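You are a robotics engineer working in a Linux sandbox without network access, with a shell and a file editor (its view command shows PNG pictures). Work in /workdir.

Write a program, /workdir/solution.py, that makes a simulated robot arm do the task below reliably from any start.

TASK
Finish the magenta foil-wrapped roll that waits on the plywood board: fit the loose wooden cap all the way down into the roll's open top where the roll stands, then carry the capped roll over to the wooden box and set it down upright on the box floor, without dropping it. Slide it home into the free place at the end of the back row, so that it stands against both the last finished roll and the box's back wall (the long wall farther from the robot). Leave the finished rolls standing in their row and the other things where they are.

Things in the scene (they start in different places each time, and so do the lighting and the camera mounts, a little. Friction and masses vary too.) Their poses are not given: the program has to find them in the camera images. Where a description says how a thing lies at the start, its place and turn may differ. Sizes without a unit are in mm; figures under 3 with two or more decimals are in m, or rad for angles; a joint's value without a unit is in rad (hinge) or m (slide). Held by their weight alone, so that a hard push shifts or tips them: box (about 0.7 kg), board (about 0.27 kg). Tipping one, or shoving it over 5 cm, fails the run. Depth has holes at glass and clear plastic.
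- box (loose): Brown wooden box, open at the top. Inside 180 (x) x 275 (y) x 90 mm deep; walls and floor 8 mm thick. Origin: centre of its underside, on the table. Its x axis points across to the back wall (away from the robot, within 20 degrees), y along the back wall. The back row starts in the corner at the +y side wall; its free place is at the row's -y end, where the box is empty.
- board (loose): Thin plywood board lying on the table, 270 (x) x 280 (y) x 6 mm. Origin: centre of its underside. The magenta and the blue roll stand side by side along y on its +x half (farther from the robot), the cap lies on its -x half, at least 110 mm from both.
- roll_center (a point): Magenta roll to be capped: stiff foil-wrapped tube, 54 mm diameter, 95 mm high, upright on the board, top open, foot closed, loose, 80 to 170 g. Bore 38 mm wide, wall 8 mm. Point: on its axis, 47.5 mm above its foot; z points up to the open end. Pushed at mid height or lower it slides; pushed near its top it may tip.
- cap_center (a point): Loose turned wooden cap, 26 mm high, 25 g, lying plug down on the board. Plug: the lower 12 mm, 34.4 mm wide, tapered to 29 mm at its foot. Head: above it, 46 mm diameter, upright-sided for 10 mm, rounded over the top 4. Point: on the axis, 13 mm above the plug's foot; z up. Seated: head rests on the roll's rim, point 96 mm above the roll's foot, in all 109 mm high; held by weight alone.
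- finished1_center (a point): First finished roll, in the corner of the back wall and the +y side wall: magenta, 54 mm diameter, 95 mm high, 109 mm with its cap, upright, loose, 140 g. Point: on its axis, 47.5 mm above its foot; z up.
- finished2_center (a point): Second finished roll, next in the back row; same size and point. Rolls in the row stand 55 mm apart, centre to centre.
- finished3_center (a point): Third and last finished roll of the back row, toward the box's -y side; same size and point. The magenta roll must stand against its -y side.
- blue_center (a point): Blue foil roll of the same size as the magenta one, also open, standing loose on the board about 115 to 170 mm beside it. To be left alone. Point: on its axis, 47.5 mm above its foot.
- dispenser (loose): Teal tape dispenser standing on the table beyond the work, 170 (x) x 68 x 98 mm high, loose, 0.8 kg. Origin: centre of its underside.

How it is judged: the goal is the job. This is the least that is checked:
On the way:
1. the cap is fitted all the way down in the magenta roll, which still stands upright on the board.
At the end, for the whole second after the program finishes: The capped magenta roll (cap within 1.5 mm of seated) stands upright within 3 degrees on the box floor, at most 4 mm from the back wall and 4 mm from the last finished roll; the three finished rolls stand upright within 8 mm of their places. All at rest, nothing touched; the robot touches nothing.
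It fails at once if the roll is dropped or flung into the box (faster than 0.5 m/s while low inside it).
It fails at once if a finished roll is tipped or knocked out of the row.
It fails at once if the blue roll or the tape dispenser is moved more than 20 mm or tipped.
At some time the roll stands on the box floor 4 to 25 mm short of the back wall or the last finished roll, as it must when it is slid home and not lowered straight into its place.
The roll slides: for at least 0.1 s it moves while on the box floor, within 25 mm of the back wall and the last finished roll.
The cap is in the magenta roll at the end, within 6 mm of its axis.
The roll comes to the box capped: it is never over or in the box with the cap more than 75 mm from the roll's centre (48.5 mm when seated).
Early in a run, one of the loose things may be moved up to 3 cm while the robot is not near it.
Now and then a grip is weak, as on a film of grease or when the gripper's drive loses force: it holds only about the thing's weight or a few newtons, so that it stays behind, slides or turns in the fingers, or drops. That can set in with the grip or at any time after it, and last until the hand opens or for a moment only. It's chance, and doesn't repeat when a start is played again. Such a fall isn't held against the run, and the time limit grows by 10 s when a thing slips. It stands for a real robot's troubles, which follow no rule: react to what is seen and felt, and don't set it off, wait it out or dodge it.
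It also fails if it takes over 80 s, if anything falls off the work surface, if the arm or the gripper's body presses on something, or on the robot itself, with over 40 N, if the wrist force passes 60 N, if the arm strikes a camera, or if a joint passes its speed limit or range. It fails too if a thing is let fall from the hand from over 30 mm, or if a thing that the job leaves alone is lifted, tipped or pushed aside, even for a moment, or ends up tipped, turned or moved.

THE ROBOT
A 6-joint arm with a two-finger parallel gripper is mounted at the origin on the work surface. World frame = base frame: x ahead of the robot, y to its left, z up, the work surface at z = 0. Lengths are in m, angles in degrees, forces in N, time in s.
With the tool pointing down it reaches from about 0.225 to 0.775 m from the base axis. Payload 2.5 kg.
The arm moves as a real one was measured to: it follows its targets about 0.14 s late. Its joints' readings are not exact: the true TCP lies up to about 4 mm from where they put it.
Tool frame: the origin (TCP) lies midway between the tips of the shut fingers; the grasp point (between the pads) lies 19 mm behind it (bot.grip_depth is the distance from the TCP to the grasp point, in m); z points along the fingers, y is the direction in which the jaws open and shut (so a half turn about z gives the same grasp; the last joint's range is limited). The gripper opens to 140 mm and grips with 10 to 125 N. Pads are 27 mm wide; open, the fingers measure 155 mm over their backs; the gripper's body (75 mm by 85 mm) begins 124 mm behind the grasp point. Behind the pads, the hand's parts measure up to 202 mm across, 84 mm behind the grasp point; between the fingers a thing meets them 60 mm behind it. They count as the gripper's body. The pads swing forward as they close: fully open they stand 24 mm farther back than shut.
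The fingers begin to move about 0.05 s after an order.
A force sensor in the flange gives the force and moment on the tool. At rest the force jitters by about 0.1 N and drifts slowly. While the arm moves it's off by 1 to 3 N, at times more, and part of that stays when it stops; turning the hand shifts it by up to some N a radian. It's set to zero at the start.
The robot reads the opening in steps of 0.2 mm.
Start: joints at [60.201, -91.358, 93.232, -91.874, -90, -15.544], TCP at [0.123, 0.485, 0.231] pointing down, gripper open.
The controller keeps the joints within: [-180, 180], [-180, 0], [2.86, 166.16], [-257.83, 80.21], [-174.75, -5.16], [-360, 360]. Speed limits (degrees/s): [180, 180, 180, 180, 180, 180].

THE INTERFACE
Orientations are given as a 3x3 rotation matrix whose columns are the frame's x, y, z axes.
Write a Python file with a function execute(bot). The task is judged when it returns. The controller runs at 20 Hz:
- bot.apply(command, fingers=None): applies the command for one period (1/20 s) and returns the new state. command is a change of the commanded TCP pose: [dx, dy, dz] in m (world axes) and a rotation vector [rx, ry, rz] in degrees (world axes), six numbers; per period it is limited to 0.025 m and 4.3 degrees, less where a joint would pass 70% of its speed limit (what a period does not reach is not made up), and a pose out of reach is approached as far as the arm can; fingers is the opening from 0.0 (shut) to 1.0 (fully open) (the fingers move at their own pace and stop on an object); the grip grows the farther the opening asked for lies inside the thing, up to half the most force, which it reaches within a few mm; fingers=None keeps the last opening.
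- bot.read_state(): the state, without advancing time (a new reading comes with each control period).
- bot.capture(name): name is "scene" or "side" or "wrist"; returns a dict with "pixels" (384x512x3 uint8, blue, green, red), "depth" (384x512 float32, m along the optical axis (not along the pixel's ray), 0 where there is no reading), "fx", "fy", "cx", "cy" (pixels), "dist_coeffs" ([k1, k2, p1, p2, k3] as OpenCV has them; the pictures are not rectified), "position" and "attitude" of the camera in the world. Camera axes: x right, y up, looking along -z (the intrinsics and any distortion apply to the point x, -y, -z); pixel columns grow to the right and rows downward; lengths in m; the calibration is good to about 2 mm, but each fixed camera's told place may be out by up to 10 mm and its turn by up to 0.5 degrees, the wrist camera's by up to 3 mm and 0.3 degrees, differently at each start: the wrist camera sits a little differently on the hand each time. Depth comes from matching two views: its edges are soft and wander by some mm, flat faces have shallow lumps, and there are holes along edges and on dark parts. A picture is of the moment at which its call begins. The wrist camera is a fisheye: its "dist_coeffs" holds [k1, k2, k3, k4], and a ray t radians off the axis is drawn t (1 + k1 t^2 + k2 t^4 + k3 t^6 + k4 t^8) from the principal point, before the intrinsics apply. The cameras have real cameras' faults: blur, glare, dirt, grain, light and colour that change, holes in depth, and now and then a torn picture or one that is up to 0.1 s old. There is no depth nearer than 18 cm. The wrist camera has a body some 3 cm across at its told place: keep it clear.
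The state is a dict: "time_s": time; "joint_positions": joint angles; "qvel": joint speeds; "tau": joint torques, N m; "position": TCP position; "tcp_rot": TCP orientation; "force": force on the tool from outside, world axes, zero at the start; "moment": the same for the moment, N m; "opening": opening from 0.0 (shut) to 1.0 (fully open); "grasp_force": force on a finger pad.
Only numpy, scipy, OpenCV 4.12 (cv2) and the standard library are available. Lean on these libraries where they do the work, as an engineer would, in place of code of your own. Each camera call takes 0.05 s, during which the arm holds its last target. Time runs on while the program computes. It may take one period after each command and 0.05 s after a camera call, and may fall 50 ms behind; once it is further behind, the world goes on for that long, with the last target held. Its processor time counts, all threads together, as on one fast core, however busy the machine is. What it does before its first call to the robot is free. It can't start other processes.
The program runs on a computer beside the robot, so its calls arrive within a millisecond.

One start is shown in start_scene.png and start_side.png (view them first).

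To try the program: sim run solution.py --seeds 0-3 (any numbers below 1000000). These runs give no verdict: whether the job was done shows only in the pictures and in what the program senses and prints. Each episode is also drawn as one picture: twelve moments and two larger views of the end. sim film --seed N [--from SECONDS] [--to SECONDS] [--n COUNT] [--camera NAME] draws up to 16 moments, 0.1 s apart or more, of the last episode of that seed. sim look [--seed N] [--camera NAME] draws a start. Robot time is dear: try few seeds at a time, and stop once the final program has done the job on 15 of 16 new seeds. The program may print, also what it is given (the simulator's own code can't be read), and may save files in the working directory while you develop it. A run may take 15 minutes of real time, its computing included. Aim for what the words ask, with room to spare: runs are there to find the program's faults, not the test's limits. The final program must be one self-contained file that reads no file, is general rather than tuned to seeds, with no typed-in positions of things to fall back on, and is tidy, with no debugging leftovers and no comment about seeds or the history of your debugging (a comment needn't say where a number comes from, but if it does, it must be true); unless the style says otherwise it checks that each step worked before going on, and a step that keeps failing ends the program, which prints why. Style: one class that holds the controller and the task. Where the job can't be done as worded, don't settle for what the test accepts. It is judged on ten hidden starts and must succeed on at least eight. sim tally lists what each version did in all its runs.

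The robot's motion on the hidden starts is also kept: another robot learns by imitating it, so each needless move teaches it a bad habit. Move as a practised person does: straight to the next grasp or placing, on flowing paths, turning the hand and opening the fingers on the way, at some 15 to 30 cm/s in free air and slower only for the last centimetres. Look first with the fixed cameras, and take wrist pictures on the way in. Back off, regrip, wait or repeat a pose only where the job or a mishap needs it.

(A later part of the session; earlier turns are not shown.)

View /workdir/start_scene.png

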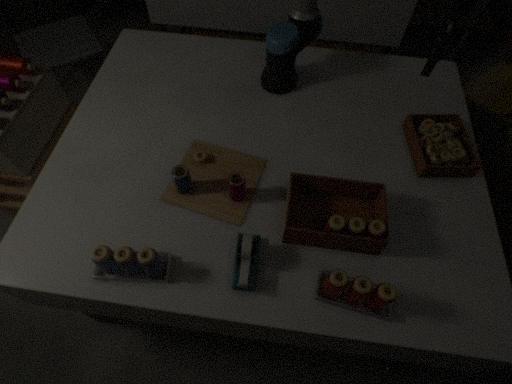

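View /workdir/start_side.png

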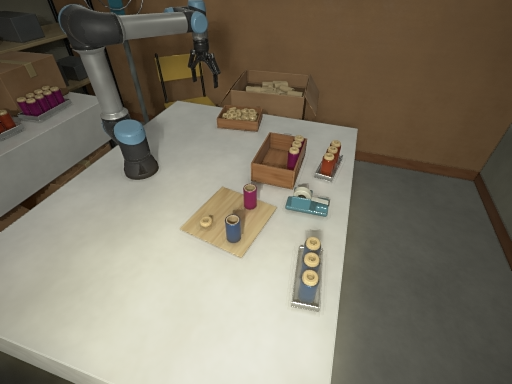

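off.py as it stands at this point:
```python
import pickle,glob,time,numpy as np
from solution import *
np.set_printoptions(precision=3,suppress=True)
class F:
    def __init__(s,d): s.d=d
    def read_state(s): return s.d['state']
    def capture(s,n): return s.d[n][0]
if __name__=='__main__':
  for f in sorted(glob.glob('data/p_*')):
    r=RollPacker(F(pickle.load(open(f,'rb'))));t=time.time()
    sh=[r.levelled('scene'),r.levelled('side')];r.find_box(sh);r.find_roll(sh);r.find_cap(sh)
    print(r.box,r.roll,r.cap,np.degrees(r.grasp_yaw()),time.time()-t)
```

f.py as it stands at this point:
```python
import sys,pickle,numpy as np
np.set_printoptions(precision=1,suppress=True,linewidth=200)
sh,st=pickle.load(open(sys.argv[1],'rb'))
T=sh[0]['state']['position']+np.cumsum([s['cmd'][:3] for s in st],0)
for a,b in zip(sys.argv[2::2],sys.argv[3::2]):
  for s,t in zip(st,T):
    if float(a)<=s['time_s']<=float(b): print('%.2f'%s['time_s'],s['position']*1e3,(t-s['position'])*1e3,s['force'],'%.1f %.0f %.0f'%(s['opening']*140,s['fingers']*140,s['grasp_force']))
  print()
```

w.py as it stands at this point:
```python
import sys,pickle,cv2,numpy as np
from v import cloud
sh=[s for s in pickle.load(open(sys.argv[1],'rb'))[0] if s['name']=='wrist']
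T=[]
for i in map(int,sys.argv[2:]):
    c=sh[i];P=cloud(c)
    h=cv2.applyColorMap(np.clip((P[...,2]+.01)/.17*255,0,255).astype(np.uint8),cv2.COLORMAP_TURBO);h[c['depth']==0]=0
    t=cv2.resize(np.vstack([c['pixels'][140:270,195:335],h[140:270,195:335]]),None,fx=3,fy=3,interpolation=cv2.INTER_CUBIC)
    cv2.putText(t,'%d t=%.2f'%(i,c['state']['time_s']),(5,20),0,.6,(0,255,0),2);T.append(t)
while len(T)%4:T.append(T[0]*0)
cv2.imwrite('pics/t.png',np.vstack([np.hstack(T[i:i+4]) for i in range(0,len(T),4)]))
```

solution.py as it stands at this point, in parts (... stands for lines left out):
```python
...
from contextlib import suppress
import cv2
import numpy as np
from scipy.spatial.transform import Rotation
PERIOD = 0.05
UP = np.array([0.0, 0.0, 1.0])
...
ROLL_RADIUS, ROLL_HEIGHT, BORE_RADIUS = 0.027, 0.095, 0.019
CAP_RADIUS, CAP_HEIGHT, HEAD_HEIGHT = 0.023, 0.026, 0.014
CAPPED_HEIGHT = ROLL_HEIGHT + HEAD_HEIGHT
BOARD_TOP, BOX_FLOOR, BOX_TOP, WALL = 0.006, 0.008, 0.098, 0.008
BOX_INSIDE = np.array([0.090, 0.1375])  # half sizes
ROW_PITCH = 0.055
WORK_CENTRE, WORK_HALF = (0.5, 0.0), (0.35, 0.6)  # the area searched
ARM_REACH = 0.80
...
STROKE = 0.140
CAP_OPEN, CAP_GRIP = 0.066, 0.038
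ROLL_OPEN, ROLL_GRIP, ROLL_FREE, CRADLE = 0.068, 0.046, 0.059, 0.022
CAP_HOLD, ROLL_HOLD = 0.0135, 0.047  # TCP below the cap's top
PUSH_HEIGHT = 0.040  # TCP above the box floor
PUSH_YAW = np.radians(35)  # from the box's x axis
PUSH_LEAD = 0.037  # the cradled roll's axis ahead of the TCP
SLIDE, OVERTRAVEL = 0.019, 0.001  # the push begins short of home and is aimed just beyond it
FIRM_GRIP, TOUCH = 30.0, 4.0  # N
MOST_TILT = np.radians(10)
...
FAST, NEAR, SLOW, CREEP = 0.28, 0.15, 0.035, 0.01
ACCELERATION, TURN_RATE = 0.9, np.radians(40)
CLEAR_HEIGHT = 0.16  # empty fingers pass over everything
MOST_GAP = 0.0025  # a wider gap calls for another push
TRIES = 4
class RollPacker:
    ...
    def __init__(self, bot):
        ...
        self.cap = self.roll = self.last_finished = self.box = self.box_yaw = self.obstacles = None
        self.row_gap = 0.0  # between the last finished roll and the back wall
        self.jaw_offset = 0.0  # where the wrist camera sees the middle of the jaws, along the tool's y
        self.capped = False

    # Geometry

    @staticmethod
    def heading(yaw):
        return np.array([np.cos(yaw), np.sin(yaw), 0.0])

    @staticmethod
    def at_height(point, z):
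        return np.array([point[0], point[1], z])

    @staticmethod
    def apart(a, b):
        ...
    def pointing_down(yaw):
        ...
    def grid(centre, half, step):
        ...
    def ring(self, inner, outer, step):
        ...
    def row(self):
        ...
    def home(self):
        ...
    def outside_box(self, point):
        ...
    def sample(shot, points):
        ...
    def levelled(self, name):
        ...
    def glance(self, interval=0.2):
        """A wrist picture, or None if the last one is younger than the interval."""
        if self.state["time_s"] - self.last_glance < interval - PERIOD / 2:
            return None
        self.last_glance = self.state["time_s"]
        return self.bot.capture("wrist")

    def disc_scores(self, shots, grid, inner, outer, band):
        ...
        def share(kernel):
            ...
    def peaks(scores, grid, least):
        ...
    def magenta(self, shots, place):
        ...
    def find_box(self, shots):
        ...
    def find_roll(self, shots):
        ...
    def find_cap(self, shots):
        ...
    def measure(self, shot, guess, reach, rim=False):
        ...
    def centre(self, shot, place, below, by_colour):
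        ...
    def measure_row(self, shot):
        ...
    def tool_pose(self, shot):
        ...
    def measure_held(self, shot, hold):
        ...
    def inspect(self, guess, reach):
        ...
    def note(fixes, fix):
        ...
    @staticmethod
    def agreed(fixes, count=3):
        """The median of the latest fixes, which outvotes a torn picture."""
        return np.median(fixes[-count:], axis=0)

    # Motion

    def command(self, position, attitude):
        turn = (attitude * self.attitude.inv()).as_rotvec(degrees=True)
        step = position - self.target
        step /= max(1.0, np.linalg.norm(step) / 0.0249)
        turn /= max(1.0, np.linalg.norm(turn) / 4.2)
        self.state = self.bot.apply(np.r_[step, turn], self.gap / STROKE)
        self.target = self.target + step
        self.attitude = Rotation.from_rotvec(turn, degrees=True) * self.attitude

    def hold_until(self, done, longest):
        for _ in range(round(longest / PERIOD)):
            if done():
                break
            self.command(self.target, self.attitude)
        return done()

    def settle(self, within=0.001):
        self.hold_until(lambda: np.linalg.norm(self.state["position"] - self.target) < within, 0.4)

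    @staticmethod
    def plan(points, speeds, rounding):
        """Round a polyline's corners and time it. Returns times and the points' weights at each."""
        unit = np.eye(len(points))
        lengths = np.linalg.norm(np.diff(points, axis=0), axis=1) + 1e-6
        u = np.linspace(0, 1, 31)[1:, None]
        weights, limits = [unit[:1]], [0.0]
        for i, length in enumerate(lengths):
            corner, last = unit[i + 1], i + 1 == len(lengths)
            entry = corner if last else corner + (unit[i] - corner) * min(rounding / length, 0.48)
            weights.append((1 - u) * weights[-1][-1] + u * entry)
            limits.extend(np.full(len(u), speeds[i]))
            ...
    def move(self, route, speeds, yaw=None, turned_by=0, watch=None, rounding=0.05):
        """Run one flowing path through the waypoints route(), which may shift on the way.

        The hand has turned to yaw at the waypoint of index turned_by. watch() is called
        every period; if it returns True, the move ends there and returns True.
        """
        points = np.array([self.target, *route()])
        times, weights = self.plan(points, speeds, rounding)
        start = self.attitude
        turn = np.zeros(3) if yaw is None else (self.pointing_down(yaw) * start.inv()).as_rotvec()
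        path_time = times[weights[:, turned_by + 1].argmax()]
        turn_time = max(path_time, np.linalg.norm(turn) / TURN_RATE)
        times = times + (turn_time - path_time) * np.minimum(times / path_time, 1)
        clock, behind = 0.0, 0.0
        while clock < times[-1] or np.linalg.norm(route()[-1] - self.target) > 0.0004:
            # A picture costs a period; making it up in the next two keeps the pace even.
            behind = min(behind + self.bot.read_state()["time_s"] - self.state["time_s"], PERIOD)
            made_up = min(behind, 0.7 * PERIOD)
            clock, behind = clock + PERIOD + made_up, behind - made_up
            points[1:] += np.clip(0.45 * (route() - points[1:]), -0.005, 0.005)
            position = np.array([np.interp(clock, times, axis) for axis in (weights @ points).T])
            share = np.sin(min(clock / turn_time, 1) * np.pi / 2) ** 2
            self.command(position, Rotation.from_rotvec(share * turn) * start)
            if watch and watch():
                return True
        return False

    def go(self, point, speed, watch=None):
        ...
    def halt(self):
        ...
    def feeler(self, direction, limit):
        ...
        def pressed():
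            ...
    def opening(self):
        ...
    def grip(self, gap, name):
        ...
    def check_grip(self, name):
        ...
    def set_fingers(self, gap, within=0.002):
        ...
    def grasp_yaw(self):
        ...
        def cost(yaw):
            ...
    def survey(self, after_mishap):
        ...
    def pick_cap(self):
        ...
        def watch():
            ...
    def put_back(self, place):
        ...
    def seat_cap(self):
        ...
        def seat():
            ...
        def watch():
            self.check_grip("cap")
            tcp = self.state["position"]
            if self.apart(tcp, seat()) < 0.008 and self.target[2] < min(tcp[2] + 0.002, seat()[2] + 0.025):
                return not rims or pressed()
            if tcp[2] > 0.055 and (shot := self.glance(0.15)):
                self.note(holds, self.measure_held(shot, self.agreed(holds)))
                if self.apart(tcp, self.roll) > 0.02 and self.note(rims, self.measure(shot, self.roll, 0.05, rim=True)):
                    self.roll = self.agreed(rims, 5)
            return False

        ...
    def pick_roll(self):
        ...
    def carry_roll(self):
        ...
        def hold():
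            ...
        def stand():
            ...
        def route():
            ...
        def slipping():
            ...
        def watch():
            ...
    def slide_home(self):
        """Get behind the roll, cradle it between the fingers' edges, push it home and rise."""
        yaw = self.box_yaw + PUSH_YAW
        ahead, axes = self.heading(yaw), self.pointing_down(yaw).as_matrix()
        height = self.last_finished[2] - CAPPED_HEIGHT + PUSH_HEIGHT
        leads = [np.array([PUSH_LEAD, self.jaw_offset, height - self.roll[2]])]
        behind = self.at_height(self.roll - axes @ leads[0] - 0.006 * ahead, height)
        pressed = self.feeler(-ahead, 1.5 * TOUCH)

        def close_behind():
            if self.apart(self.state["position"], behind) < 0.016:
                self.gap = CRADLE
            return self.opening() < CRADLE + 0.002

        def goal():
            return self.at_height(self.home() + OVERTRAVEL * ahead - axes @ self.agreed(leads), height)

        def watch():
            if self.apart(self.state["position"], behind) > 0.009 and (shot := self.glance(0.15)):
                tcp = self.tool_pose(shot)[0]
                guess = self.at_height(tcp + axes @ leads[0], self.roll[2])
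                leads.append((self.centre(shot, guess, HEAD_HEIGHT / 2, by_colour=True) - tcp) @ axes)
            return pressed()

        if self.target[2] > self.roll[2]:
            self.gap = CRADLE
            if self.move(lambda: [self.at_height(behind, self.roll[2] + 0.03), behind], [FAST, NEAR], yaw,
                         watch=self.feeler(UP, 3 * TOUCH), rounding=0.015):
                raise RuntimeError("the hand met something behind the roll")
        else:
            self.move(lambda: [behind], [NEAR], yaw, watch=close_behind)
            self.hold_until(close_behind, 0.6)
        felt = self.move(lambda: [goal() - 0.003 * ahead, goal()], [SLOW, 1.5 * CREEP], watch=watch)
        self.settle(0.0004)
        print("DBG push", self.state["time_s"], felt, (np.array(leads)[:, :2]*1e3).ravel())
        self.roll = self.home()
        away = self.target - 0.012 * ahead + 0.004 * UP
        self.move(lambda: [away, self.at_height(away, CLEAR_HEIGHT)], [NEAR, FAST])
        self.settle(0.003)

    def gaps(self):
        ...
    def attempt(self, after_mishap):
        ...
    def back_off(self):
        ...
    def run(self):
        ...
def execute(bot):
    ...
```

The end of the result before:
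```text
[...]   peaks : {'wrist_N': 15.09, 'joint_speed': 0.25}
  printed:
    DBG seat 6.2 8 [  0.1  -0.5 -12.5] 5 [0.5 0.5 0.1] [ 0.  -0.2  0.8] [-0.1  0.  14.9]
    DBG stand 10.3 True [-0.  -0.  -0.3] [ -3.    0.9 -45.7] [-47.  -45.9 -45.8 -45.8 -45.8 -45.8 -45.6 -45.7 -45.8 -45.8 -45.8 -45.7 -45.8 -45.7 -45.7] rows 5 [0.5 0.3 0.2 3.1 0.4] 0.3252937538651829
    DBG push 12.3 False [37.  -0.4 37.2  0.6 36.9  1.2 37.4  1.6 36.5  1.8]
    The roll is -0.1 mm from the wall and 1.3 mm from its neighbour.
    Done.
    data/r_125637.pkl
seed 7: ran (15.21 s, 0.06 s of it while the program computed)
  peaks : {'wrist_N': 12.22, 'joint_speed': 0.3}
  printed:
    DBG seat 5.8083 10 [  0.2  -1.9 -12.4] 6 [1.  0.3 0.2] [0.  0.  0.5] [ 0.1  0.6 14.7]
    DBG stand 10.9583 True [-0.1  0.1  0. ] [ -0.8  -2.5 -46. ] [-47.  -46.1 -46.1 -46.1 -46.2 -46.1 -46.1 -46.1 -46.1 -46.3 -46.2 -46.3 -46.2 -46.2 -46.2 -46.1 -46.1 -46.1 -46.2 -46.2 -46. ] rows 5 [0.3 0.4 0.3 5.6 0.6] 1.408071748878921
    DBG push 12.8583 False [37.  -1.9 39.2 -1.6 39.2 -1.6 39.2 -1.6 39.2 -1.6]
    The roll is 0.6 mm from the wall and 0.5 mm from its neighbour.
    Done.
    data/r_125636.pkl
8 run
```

```bash
cd /workdir; rm data/r_*; sed -i "s/r.shots\[0\]\['position'\]/r.shots[1]['position']/" harness.txt; cat > go.sh <<'E'
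cat solution.py $2 harness.txt > dev.py; sim run dev.py --seeds $1 > out.txt
grep -v -e drawn -e printed: -e data/ out.txt | sed 's/(forces.*limit)//'
awk '/^seed [0-9]+:/{s=$2+0} /data\/r_/{print "mv",$1,"data/s" s ".pkl"}' out.txt | sh; ls -t pics | head -1
E
sh go.sh 1,3,8,9,10,11; cat > t.py <<'E'
from off import *
import sys
np.set_printoptions(precision=1,suppress=True,linewidth=200)
rows=[]
for n in sys.argv[1:]:
    sh,st=pickle.load(open(f'data/s{n}.pkl','rb'));r=RollPacker(F({'state':sh[0]['state'],'wrist':sh[:1],'scene':sh[1:2],'side':sh[2:3]}));r.survey(False)
    T=[]
    for c in sh[3:]:
        s=c['state']
        if s['grasp_force']>1 and s['opening']<.32 and r.apart(s['position'],r.roll)>.02 and (p:=r.measure(c,r.roll,.05,True)) is not None:
            im=r.sample(c,r.grid(p,.04,.0003))[0].astype(np.uint8)
            for R in (19,27): 
                for a in range(0,360,15): cv2.circle(im,(int(133.5+R/.3*np.cos(np.radians(a))),int(133.5+R/.3*np.sin(np.radians(a)))),1,(0,255,0),-1)
            cv2.putText(im,str(p[:2]*1e3),(3,15),0,.5,(255,0,0),1);T.append(im)
    T=T[-6:];rows.append(np.hstack(T+[T[0]*0]*(6-len(T))))
cv2.imwrite('pics/t.png',np.vstack(rows))
E
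python3 t.py 1 3 8 9 10
```

View /workdir/pics/t.png

```text
seed 1: ran (16.36 s, 0.06 s of it while the program computed)
  peaks : {'wrist_N': 11.0, 'joint_speed': 0.53}
    DBG seat 7.3583 10 [  0.2  -4.  -13. ] 7 [0.8 0.5 0.1] [-0.   0.1  0.6] [-2.1  0.7 14.7]
    DBG stand 11.9583 True [-0.1  0.1  0.7] [ -1.   -3.8 -46.4] [-47.  -46.4 -46.3 -46.6 -46.4 -46.4 -46.4 -46.5 -46.3 -46.4 -46.5 -46.4 -46.4 -46.4 -46.4 -46.3 -46.4 -46.4] rows 4 [0.  0.3 0.1 3.3 0.5] 1.3285802851828872
    DBG push 14.0083 False [37.  -4.1 37.1 -5.1 36.5 -3.7 36.5 -3.7 37.  -4.1]
    The roll is 1.2 mm from the wall and 1.1 mm from its neighbour.
    Done.
seed 3: ran (16.04 s, 0.14 s of it while the program computed)
  peaks : {'wrist_N': 12.69, 'joint_speed': 0.52}
    DBG seat 7.1 7 [ -0.1  -1.3 -13. ] 6 [0.  0.7 0.4] [-0.  0. -1.] [-0.1 -0.6 14.5]
    DBG stand 11.45 True [0.5 2.6 0.5] [ -0.1  -1.7 -46.2] [-47.  -46.3 -46.2 -46.3 -46.3 -46.2 -46.2 -46.2 -46.3 -46.3 -46.3 -46.3 -46.2 -46.3 -46.2 -46.2 -46.2] rows 4 [0.4 0.4 0.2 2.2 0.1] 1.5328115593016278
    DBG push 13.55 False [37.  -1.3 38.5 -1.  38.5 -1.  38.5 -1.  38.5 -1. ]
    The roll is 1.9 mm from the wall and -0.8 mm from its neighbour.
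    Done.
seed 8: ran (15.25 s)
  peaks : {'wrist_N': 14.51, 'joint_speed': 0.36}
    DBG seat 7.0 9 [ -0.3  -1.8 -13.1] 6 [0.4 0.5 0.1] [-0.  0. -1.] [ 0.6  0.6 14.5]
    DBG stand 10.95 True [-0.2  0.   0.2] [ -0.4  -2.1 -44.2] [-47.  -46.  -44.3 -44.4 -44.4 -44.3 -44.2 -44.4 -44.3 -44.4 -44.3 -44.2 -44.3 -44.3 -44.2] rows 5 [0.4 0.3 0.2 7.4 0.7] 0.6458602846054345
    DBG push 12.9 False [37.  -1.8 38.5 -2.2 38.5 -2.2 38.5 -2.2 38.5 -2.2]
    The roll is -0.9 mm from the wall and -0.8 mm from its neighbour.
    Done.
seed 9: ran (15.76 s, 0.11 s of it while the program computed)
  peaks : {'wrist_N': 10.81, 'joint_speed': 0.48}
    DBG seat 6.75 8 [ -0.6  -0.2 -12.6] 6 [0.3 0.8 0.4] [-0.  0. -1.] [ 0.6 -0.7 13.7]
    DBG stand 11.45 True [0.1 0.4 0.1] [ -1.1   0.6 -46.3] [-47.  -46.2 -46.2 -46.2 -46.3 -46.3 -46.2 -46.2 -46.3 -46.2 -46.4 -46.2 -46.1 -46.4 -46.2 -46.3 -46.3 -46.3] rows 4 [0.4 0.2 0.1 0.7 0.4] 0.6628070175438636
    DBG push 13.35 False [37.  -0.2 37.5  0.3 37.5  0.3 37.5  0.3 37.5  0.3]
    The roll is 0.5 mm from the wall and 0.0 mm from its neighbour.
    Done.
seed 10: ran (15.06 s, 0.06 s of it while the program computed)
  peaks : {'wrist_N': 12.58, 'joint_speed': 0.33}
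    DBG seat 6.7083 7 [  0.   -3.7 -13.1] 5 [0.3 0.3 0.1] [-0.  -0.   1.1] [-0.1 -0.6 14.1]
    DBG stand 10.7583 True [-0.   0.  -0.4] [ -0.   -3.  -46.3] [-47.  -46.6 -46.6 -46.5 -46.5 -46.4 -46.4 -46.5 -46.5 -46.5 -46.4 -46.5 -46.5 -46.4 -46.3] rows 5 [0.6 0.4 0.3 3.6 0.4] 0.8756080611535821
    DBG push 12.7083 False [37.  -3.8 36.7 -3.1 36.7 -3.1 36.7 -3.1 36.7 -3.1]
    The roll is 0.2 mm from the wall and -0.8 mm from its neighbour.
    Done.
seed 11: ran (14.25 s, 0.05 s of it while the program computed)
  peaks : {'wrist_N': 14.49, 'joint_speed': 0.26}
    DBG seat 6.15 8 [  0.3   0.  -12.8] 5 [0.3 0.5 0.3] [ 0.  -0.1  0.3] [-0.1  0.  14.2]
    DBG stand 10.0 True [-0.  -0.   0.2] [  0.1  -0.3 -46.4] [-47.  -46.5 -46.4 -46.4 -46.4 -46.5 -46.4 -46.4 -46.3 -46.4 -46.5 -46.3 -46.4 -46.4] rows 5 [0.6 0.4 0.3 4.9 0.4] 0.8538050734312395
    DBG push 11.9 False [37.  0. 37.  0. 37.  0. 37.  0. 37.  0.]
    The roll is -0.2 mm from the wall and 0.0 mm from its neighbour.
    Done.
6 run
film_41_11.png
```

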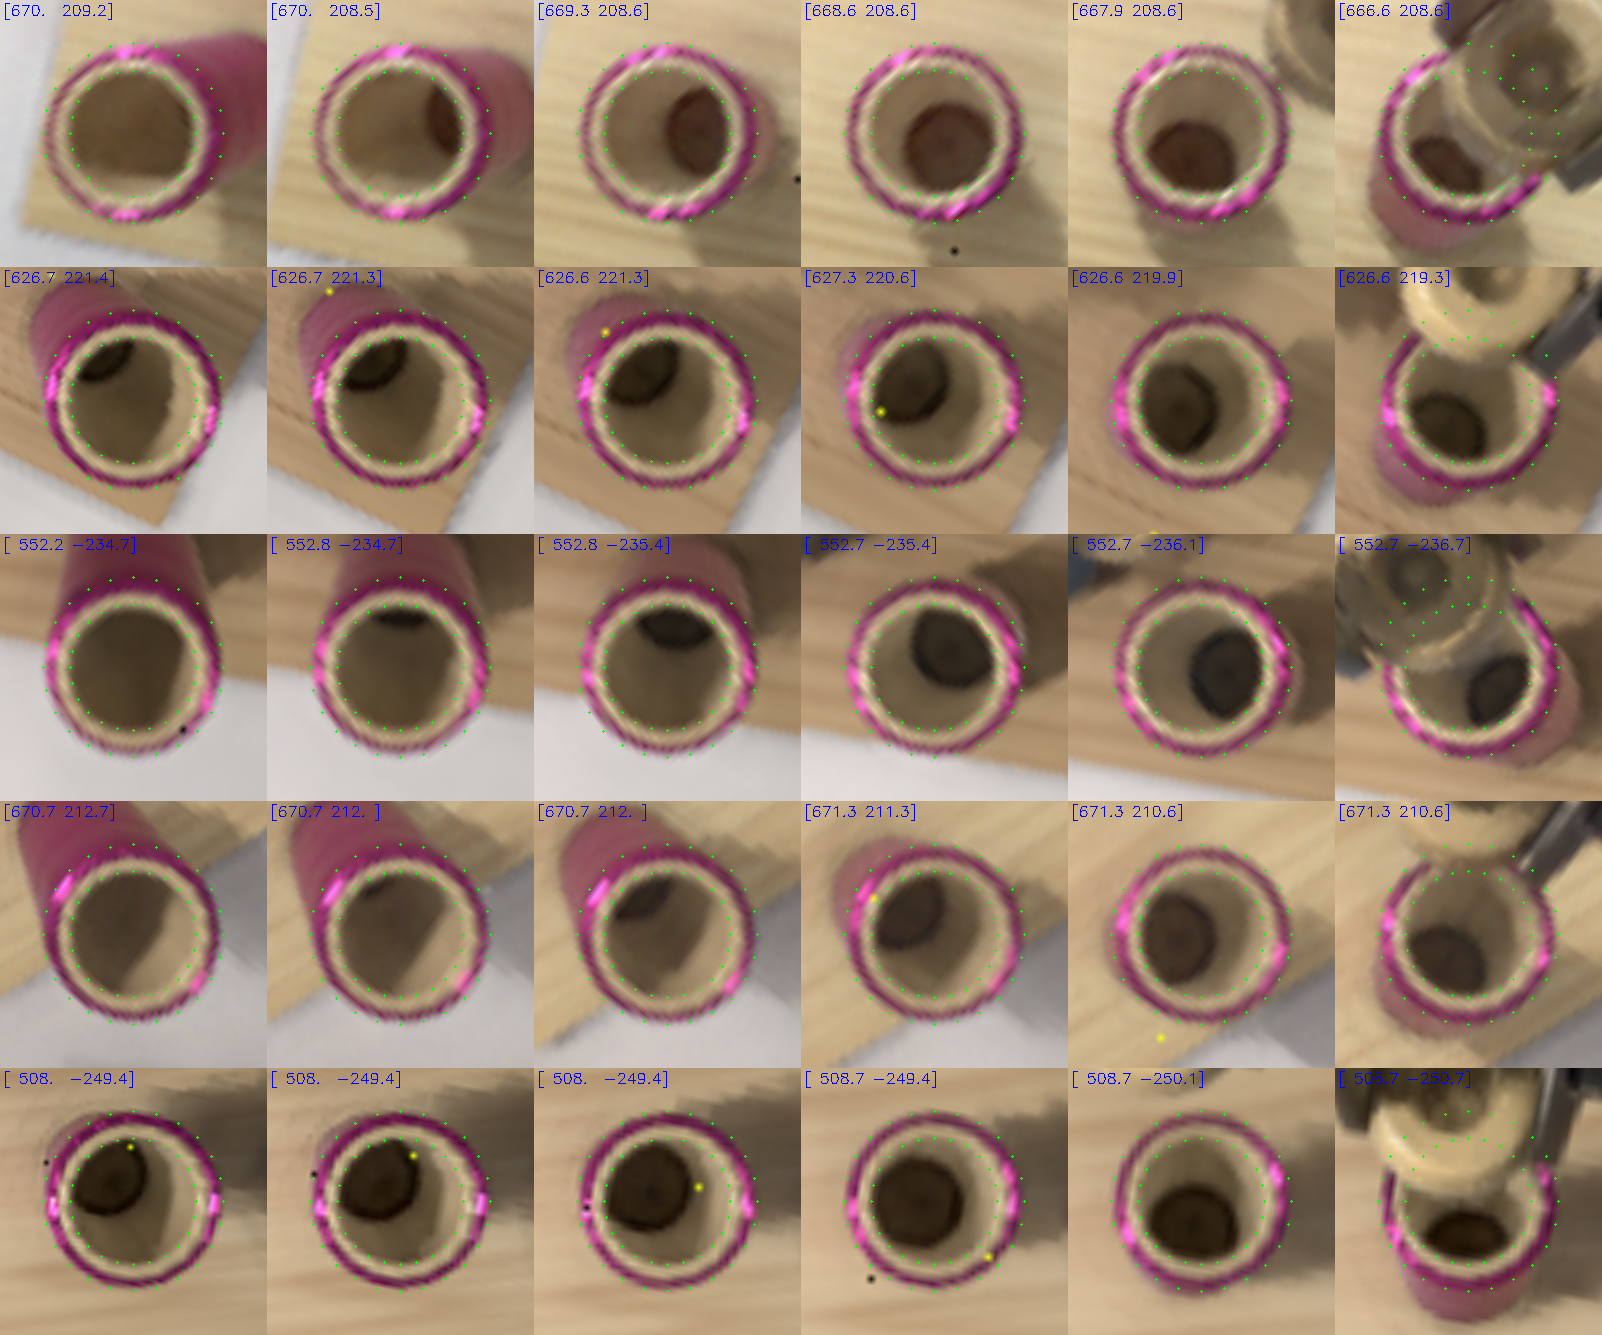

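```bash
cd /workdir; python3 f.py data/s3.pkl 10.9 14.0; python3 f.py data/s8.pkl 7.5 8.4;  sim film --seed 3 --from 10.8 --to 14.2 --n 12 --camera side
```

```text
10.90 [ 522.9 -251.5   99.4] [ -0.4  -2.5 -12.2] [-0.3 -1.1 -2.8] 51.2 46 63
10.95 [ 523.1 -251.6   95.1] [ -0.6  -2.2 -12.5] [ 0.2 -0.5 -2.1] 51.2 46 63
11.00 [ 523.1 -251.5   90.4] [ -0.6  -2.2 -10.5] [ 1.  -1.2 -2.2] 51.2 46 63
11.05 [ 523.  -251.3   85.9] [-0.5 -2.4 -8. ] [-0.1 -0.7 -2.1] 51.2 46 63
11.10 [ 522.9 -251.2   82.4] [-0.4 -2.5 -6.1] [ 0.5 -0.8 -2.4] 51.2 46 63
11.15 [ 522.9 -251.1   79.7] [-0.4 -2.5 -4.8] [ 0.5 -1.5 -2.3] 51.2 46 63
11.20 [ 522.9 -251.1   77.6] [-0.4 -2.5 -3.8] [ 0.4 -0.4 -2. ] 51.2 46 63
11.25 [ 523.  -251.1   76. ] [-0.5 -2.5 -3.1] [-0.4 -0.5 -2.3] 51.2 46 63
11.30 [ 523.  -251.1   74.6] [-0.4 -2.6 -2.5] [ 0.  -1.2 -2.9] 51.2 46 63
11.35 [ 523.  -251.1   73.5] [-0.5 -2.6 -2. ] [ 0.1 -0.4 -2.3] 51.2 46 63
11.40 [ 523.  -251.    72.7] [-0.5 -2.6 -1.7] [-2.1  2.3  9.4] 51.2 46 64
11.45 [ 523.3 -251.2   72.7] [-0.3  0.1  0.1] [-3.6  2.9 14.2] 51.2 46 64
11.50 [ 523.4 -250.8   72.8] [-0.4 -0.2 -0. ] [-1.4 -2.6  4.1] 51.2 59 63
11.55 [ 523.4 -249.8   72.6] [-0.4 -1.3  0.2] [ 0.1 -0.9 -0.6] 58.3 59 0
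11.65 [ 523.5 -248.9   72.7] [-2.8 -3.8 -1.5] [ 0.3 -0.6 -0.2] 58.9 59 0
11.70 [ 523.  -249.2   72.3] [-7.2 -7.  -4.5] [ 0.8 -0.5  0.1] 58.9 59 0
11.75 [ 521.2 -250.5   71.1] [-10.5  -9.4  -6.8] [ 1.4 -0.3 -0.3] 58.9 59 0
11.80 [ 517.9 -252.9   68.8] [-12.6 -10.9  -8.2] [ 0.6  0.  -0.5] 58.9 59 0
11.85 [ 513.5 -256.    65.8] [-13.6 -11.6  -8.8] [ 1.2 -0.2 -0.8] 58.9 59 0
11.90 [ 508.7 -259.5   62.5] [-13.7 -11.8  -8.9] [ 1.1 -0.4 -0.2] 58.9 59 0
11.95 [ 503.7 -263.    59.1] [-12.3 -10.7  -7.9] [ 1.3 -0.4 -1. ] 58.9 59 0
12.00 [ 499.  -266.4   55.8] [-9.3 -8.6 -5.9] [ 0.1 -0.5 -1.1] 58.9 59 0
12.05 [ 495.2 -269.    53.3] [-6.2 -6.5 -3.8] [-0.3 -1.6 -1.1] 58.9 22 0
12.10 [ 492.6 -270.8   51.5] [-3.6 -4.7 -2. ] [-0.3 -1.3 -0.6] 49.0 22 0
12.15 [ 491.  -271.9   50.5] [-2.  -3.6 -1. ] [ 0.1 -1.  -0.7] 36.7 22 0
12.20 [ 490.3 -272.5   50. ] [-1.3 -3.  -0.5] [-0.1 -0.8 -0.7] 24.3 22 0
12.25 [ 489.9 -272.8   49.7] [-0.9 -2.7 -0.2] [ 0.6 -0.9 -0.5] 22.1 22 0
12.30 [ 489.7 -272.9   49.6] [ 0.2 -2.1 -0.1] [ 0.3 -0.8 -0.4] 22.1 22 0
12.35 [ 489.9 -272.8   49.5] [ 1.5 -1.4 -0.1] [ 0.4 -0.7 -0.4] 22.1 22 0
12.40 [ 490.6 -272.5   49.5] [ 2.4 -0.8 -0. ] [ 0.2 -1.1  0.1] 22.1 22 0
12.45 [ 491.6 -271.9   49.5] [ 2.9 -0.5 -0. ] [ 0.1 -1.1 -0.5] 22.1 22 0
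12.50 [ 492.9 -271.2   49.5] [ 3.2 -0.4 -0. ] [-0.2 -1.1 -0.3] 22.1 22 0
12.55 [ 494.3 -270.5   49.5] [ 3.3 -0.3 -0. ] [-0.6 -1.3 -0.5] 22.1 22 0
12.60 [ 495.7 -269.7   49.5] [ 3.4 -0.2 -0. ] [-0.5 -1.1 -0.2] 22.1 22 0
12.65 [ 497.2 -268.8   49.5] [ 3.3 -0.3 -0. ] [-0.6 -1.7 -0.5] 22.1 22 0
12.75 [ 499.9 -267.3   49.5] [ 2.7 -0.6 -0. ] [-0.7 -2.  -0.3] 22.1 22 0
12.80 [ 501.  -266.7   49.5] [ 3.  -0.4 -0. ] [-1.  -1.4 -0. ] 22.1 22 0
12.90 [ 503.3 -265.4   49.5] [ 1.9 -0.9 -0. ] [-0.4 -0.8 -0.7] 22.1 22 0
12.95 [ 504.2 -264.9   49.5] [ 1.9 -0.9 -0. ] [-0.2 -1.5 -0.8] 22.1 22 0
13.05 [ 505.9 -263.9   49.5] [ 1.1 -1.1 -0. ] [-0.8 -1.9 -0.4] 22.1 22 1
13.10 [ 506.4 -263.5   49.5] [ 1.  -1.1 -0. ] [-1.2 -2.4 -0.2] 22.1 22 1
13.20 [ 507.4 -262.8   49.6] [ 0.1 -1.8 -0.1] [-2.2 -2.6  0.8] 22.1 22 1
13.25 [ 507.6 -262.6   49.6] [-0.1 -2.  -0.1] [-2.1 -2.8  0.7] 22.1 22 1
13.30 [ 507.8 -262.5   49.6] [-0.3 -2.1 -0.1] [-2.4 -2.7  0.8] 22.1 22 1
13.35 [ 507.8 -262.5   49.6] [-0.3 -2.1 -0.1] [-2.3 -2.9  1. ] 22.1 22 1
13.40 [ 507.8 -262.5   49.6] [-0.4 -2.1 -0.1] [-2.3 -2.8  0.7] 22.1 22 1
13.45 [ 507.9 -262.4   49.6] [-0.4 -2.2 -0.1] [-2.6 -2.7  0.4] 22.1 22 1
13.50 [ 507.9 -262.4   49.6] [-0.4 -2.2 -0.1] [-2.4 -2.8  0.3] 22.1 22 1
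13.55 [ 507.9 -262.4   49.6] [-0.4 -2.2 -0.1] [-2.3 -2.5  0.7] 22.1 22 1
13.60 [ 507.8 -262.5   49.6] [-1.2 -2.8  0.3] [-2.3 -2.5  0.2] 22.1 22 1
13.65 [ 507.7 -262.6   49.6] [-3.5 -4.7  1.3] [ 0.5 -1.  -1.5] 22.1 22 0
13.70 [ 506.9 -263.    49.9] [-4.8 -5.9  2. ] [ 0.5 -0.5 -0.8] 22.1 22 0
13.75 [ 505.4 -264.1   50.6] [-4.7 -5.8  4.4] [-0.5 -1.3 -0.3] 22.1 22 0
13.80 [ 503.8 -265.4   51.9] [-4.  -5.4  8.7] [-0.3 -0.9 -0.9] 22.1 22 0
13.85 [ 502.3 -266.5   54.6] [-3.3 -4.9 14. ] [ 0.1 -1.7 -2.2] 22.1 22 0
13.90 [ 501.  -267.4   59.2] [-2.6 -4.4 19.7] [-0.4 -1.  -2.7] 22.1 22 0
13.95 [ 500.1 -268.2   65.9] [-1.9 -3.9 25.3] [-0.1 -0.7 -2.1] 22.1 22 0
14.00 [ 499.5 -268.8   74.7] [-1.4 -3.3 30.1] [-0.5 -0.4 -1.6] 22.1 22 0

7.50 [ 553.9 -236.2   72.1] [ 0.1 -0.1 -1.8] [-1.3  3.2  0.7] 68.1 68 0
7.55 [ 553.9 -236.2   71.1] [ 0.1 -0.1 -0.8] [-1.5  2.6  0.4] 68.1 46 0
7.60 [ 553.9 -236.3   70.7] [ 0.1 -0.  -0.4] [-1.5  2.8  0.5] 58.2 46 0
7.65 [ 554.4 -236.5   71.2] [-0.4  0.2 -0.9] [-1.1  4.7  9.9] 51.6 46 63
7.70 [ 554.4 -236.5   71.1] [-0.4  0.2  0.9] [-1.9  4.1  8.5] 51.6 46 63
7.80 [ 554.  -236.2   71.5] [ 0.  -0.   7.1] [-1.3  2.8 -1.8] 51.6 46 62
7.85 [ 553.7 -236.1   73.1] [ 0.3 -0.2 15.3] [-1.8  3.3 -3.4] 51.4 46 49
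7.90 [ 553.6 -236.    77.6] [ 0.4 -0.3 21. ] [-1.5  2.6 -4.4] 51.4 46 49
8.00 [ 554.1 -236.3   91.5] [-0.1  0.  29.7] [-1.3  2.7 -2.7] 51.4 46 49
8.05 [ 553.6 -236.   100. ] [ 0.4 -0.3 39.8] [-1.6  3.2 -5.8] 51.8 46 40
8.10 [ 553.8 -236.1  113.5] [ 0.3 -0.2 40.7] [-2.4  3.5 -2.9] 52.0 46 38
8.20 [ 554.7 -236.7  141.6] [ 0.3  2.8 34.3] [-1.7  1.2 -0.3] 52.0 46 38
8.25 [ 554.5 -235.8  152.9] [ 2.6  6.8 35. ] [-2.8  1.5 -4.4] 52.0 46 38
8.30 [ 555.3 -234.   166.1] [ 4.  10.3 28.8] [-1.1  1.5 -0.9] 52.0 46 38
8.40 [ 558.4 -227.6  186.6] [ 6.2 16.6 16.5] [-1.4  1.2 -0.5] 52.0 46 38

picture: /workdir/pics/part_0_3.png
```

```bash
cd /workdir; cat > ed.py <<'E'
s=open('solution.py').read()
def between(a,b,new):
    global s
    i=s.index(a);j=s.index(b,i);s=s[:i]+new+s[j:];open('solution.py','w').write(s)
def rep(a,b):
    global s
    assert a in s,a
    s=s.replace(a,b);open('solution.py','w').write(s)
E
python3 - <<'E'
from ed import *
rep('''    def command(self, position, attitude):
''','''    def command(self, position, attitude):
        """One period toward a pose, kept within the controller's limits so that it drops nothing."""
''')
rep('''        turn /= max(1.0, np.linalg.norm(turn) / 4.2)
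''','''        base_turn = np.degrees(np.cross(self.target, step)[2] / self.apart(self.target, 0) ** 2)
        turn[2] = np.clip(turn[2], base_turn - 5.5, base_turn + 5.5)
        turn /= max(1.0, np.linalg.norm(turn) / 4.2)
''')
rep("0.7 * PERIOD","PERIOD / 2")
between("    def settle","    @staticmethod",'''    def settle(self, within=0.001):
        """Let the arm catch up. If it comes to rest elsewhere, that is where its true target lies."""
        def error():
            return np.linalg.norm(self.state["position"] - self.target)

        if not self.hold_until(lambda: error() < within, 0.4) and error() > 0.002:
            self.target = np.array(self.state["position"])
            self.attitude = Rotation.from_matrix(self.state["tcp_rot"])

''')
rep("self.agreed(rims, 5)","self.agreed(rims)")
rep("self.settle(0.0004)","self.settle(0.0006)")
rep('''            return self.at_height(self.home() + OVERTRAVEL * ahead - axes @ self.agreed(leads), height)
''','''            lead = self.agreed(leads)
            lead[1] = (lead[1] + self.jaw_offset) / 2  # the cap has play in the roll, which the cradle centres
            return self.at_height(self.home() + OVERTRAVEL * ahead - axes @ lead, height)
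''')
E
cat > inject.txt <<'E'

_PLAN={1118809:('c',.1),1123333:('c',1.0),1136836:('c',.55),1137361:('r',.25),1134505:('r',1.3),1127050:('r',2.6),1121413:('c',1.3),1111988:('r',1.6)}
class _Inj:
    def __init__(s,b): s.b=b; s.grip_depth=b.grip_depth; s.plan=None; s.t0=None
    def read_state(s): return s.b.read_state()
    def capture(s,n):
        c=s.b.capture(n)
        if n=='scene' and not s.plan: s.plan=_PLAN[int(c['position'][0]*1e6)]; print('INJECT',s.plan)
        return c
    def apply(s,c,fingers=None):
        st=s.b.read_state()
        if s.t0 is None and st['grasp_force']>30 and (st['opening']<.33)==(s.plan[0]=='c'): s.t0=st['time_s']+s.plan[1]; print('at',s.t0)
        if s.t0 and 0<=st['time_s']-s.t0<(s.plan+(.2,))[2]: fingers=(.046 if s.plan[0]=='c' else .055)/.14
        return s.b.apply(c,fingers)
_e0=execute
def execute(bot): _e0(_Inj(bot))
E
sh go.sh 0-7 inject.txt | cut -c1-250
```

```text
seed 0: ran (18.52 s, 0.07 s of it while the program computed)
  peaks : {'wrist_N': 12.48, 'joint_speed': 0.33}
    INJECT ('c', 0.1)
    at 4.85
    At 5.2 s: the cap slipped out of the fingers.
    DBG seat 10.0 7 [  0.3  -0.6 -12.8] 4 [0.6 0.2 0.1] [-0. -0. -0.] [ 0.6 -0.5 14.2]
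    DBG stand 14.15 True [ 0.   0.  -0.4] [  0.1  -0.7 -46.2] [-47.  -46.2 -46.2 -46.2 -46.2 -46.2 -46.2 -46.2 -46.3 -46.2 -46.2 -46.3 -46.3 -46.2 -46.2] rows 5 [0.4 0.1 0.1 2.6 0.1] 0.8334428383705641
    DBG push 16.1 False [37.  -0.6 36.1 -0.2 36.1 -0.2 36.1 -0.2 36.8  0.1]
    The roll is -0.1 mm from the wall and 0.6 mm from its neighbour.
    Done.
seed 1: stopped at 15.36 s: the program stopped with an error, or used up its computing time (15.36 s, 0.11 s of it while the program computed)
  peaks : {'wrist_N': 7.85, 'joint_speed': 0.47}
    Traceback (most recent call last):
      File "/workdir/dev.py", line 742, in execute
        _pk.dump((r.shots,r.states),open(f,'wb'))
        ~~~~~~~~^^^^^^^^^^^^^^^^^^^^^^^^^^^^^^^^^
    OSError: [Errno 27] File too large
    INJECT ('c', 1.0)
    at 5.8
    At 6.2 s: the cap slipped out of the fingers.
    At 8.3 s: the cap is not where it was seen.
    At 12.3 s: the cap is not where it was seen.
    At 14.4 s: the cap is not where it was seen.
    Giving up after 4 failed attempts.
seed 2: ran (17.71 s, 0.21 s of it while the program computed)
  peaks : {'wrist_N': 35.82, 'joint_speed': 0.36}
    INJECT ('c', 0.55)
    at 4.75
    At 5.0 s: the cap slipped out of the fingers.
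    At 8.0 s: the fingers did not close on the cap.
    DBG seat 13.1083 9 [ -2.7   1.3 -15.1] 6 [0.3 0.6 0.3] [0.5 0.2 7.5] [ 2.6  4.1 21.8]
    At 13.1 s: the cap is not seated.
    At 15.8 s: the cap is not where it was seen.
    Giving up after 4 failed attempts.
seed 3: stopped at 8.59 s: the force at the wrist passed 60 N (8.59 s)
  peaks : {'wrist_N': 63.61, 'joint_speed': 0.27}
    INJECT ('r', 0.25)
    DBG seat 7.05 7 [ -0.   -1.7 -13.1] 6 [0.2 0.8 0.4] [ 0.  0. -1.] [-0.1 -0.6 14.4]
    at 7.95
    DBG stand 8.1 True [ 97.8 465.   68.1] [ -0.   -1.3 -46.3] [-47.  -46.3 -46.3] rows 0 0.0 0.0
seed 4: stopped at 17.40 s: the program stopped with an error, or used up its computing time (17.4 s, 0.1 s of it while the program computed)
  peaks : {'wrist_N': 13.58, 'joint_speed': 0.42}
    Traceback (most recent call last):
      File "/workdir/dev.py", line 742, in execute
        _pk.dump((r.shots,r.states),open(f,'wb'))
        ~~~~~~~~^^^^^^^^^^^^^^^^^^^^^^^^^^^^^^^^^
    OSError: [Errno 27] File too large
    INJECT ('r', 1.3)
    DBG seat 6.45 6 [ -0.1  -1.  -12.8] 5 [0.3 0.5 0.2] [ 0.2 -0.2  1.4] [ 1.3 -0.1 14.5]
    at 8.450000000000001
    At 8.8 s: the roll slipped out of the fingers.
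    At 13.2 s: the cap is not where it was seen.
    At 16.1 s: no loose cap is to be seen lying flat.
    At 17.0 s: no loose cap is to be seen lying flat.
    Giving up after 4 failed attempts.
seed 5: ran (12.15 s, 0.15 s of it while the program computed)
  peaks : {'wrist_N': 8.94, 'joint_speed': 0.29}
    INJECT ('r', 2.6)
    DBG seat 5.7 7 [ -0.3  -1.3 -12.7] 5 [0.3 0.3 0.2] [-0. -0.  0.] [ 0.6 -1.1 14.2]
    at 9.0
    At 9.4 s: the roll slipped out of the fingers.
    At 10.2 s: no upright magenta roll is to be seen.
    At 10.4 s: no upright magenta roll is to be seen.
    At 10.6 s: no upright magenta roll is to be seen.
    Giving up after 4 failed attempts.
seed 6: ran (16.65 s, 0.1 s of it while the program computed)
  peaks : {'wrist_N': 15.05, 'joint_speed': 0.33}
    INJECT ('c', 1.3)
    at 5.3
    At 5.6 s: the cap slipped out of the fingers.
    DBG stand 12.4 True [-0.  -0.  -0.3] [ -2.2   0.5 -46.2] [-47.  -46.1 -46.2 -46.3 -46.1 -46.2 -46.2 -46.2 -46.1 -46.2 -46.2 -46.2 -46.3 -46.1 -46.2] rows 5 [0.7 0.6 0.1 3.3 0.5] 0.6675072046109509
    DBG push 14.3 False [37.   0.  37.2  1.  36.9  1.6 36.9  1.6 36.9  1.6]
    The roll is 1.0 mm from the wall and 1.3 mm from its neighbour.
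    Done.
seed 7: ran (15.4 s, 0.1 s of it while the program computed)
  peaks : {'wrist_N': 13.02, 'joint_speed': 0.4}
    INJECT ('r', 1.6)
    At 3.7 s: the cap slipped out of the fingers.
    DBG seat 10.8 10 [  0.2  -2.9 -12.6] 7 [1.3 0.3 0.2] [-0.  0. -1.] [ 1.3 -0.7 14.2]
    at 13.049999999999999
    At 13.4 s: the roll slipped out of the fingers.
    At 13.7 s: no upright magenta roll is to be seen.
    At 13.9 s: no upright magenta roll is to be seen.
    Giving up after 4 failed attempts.
8 run
film_49_7.png
```

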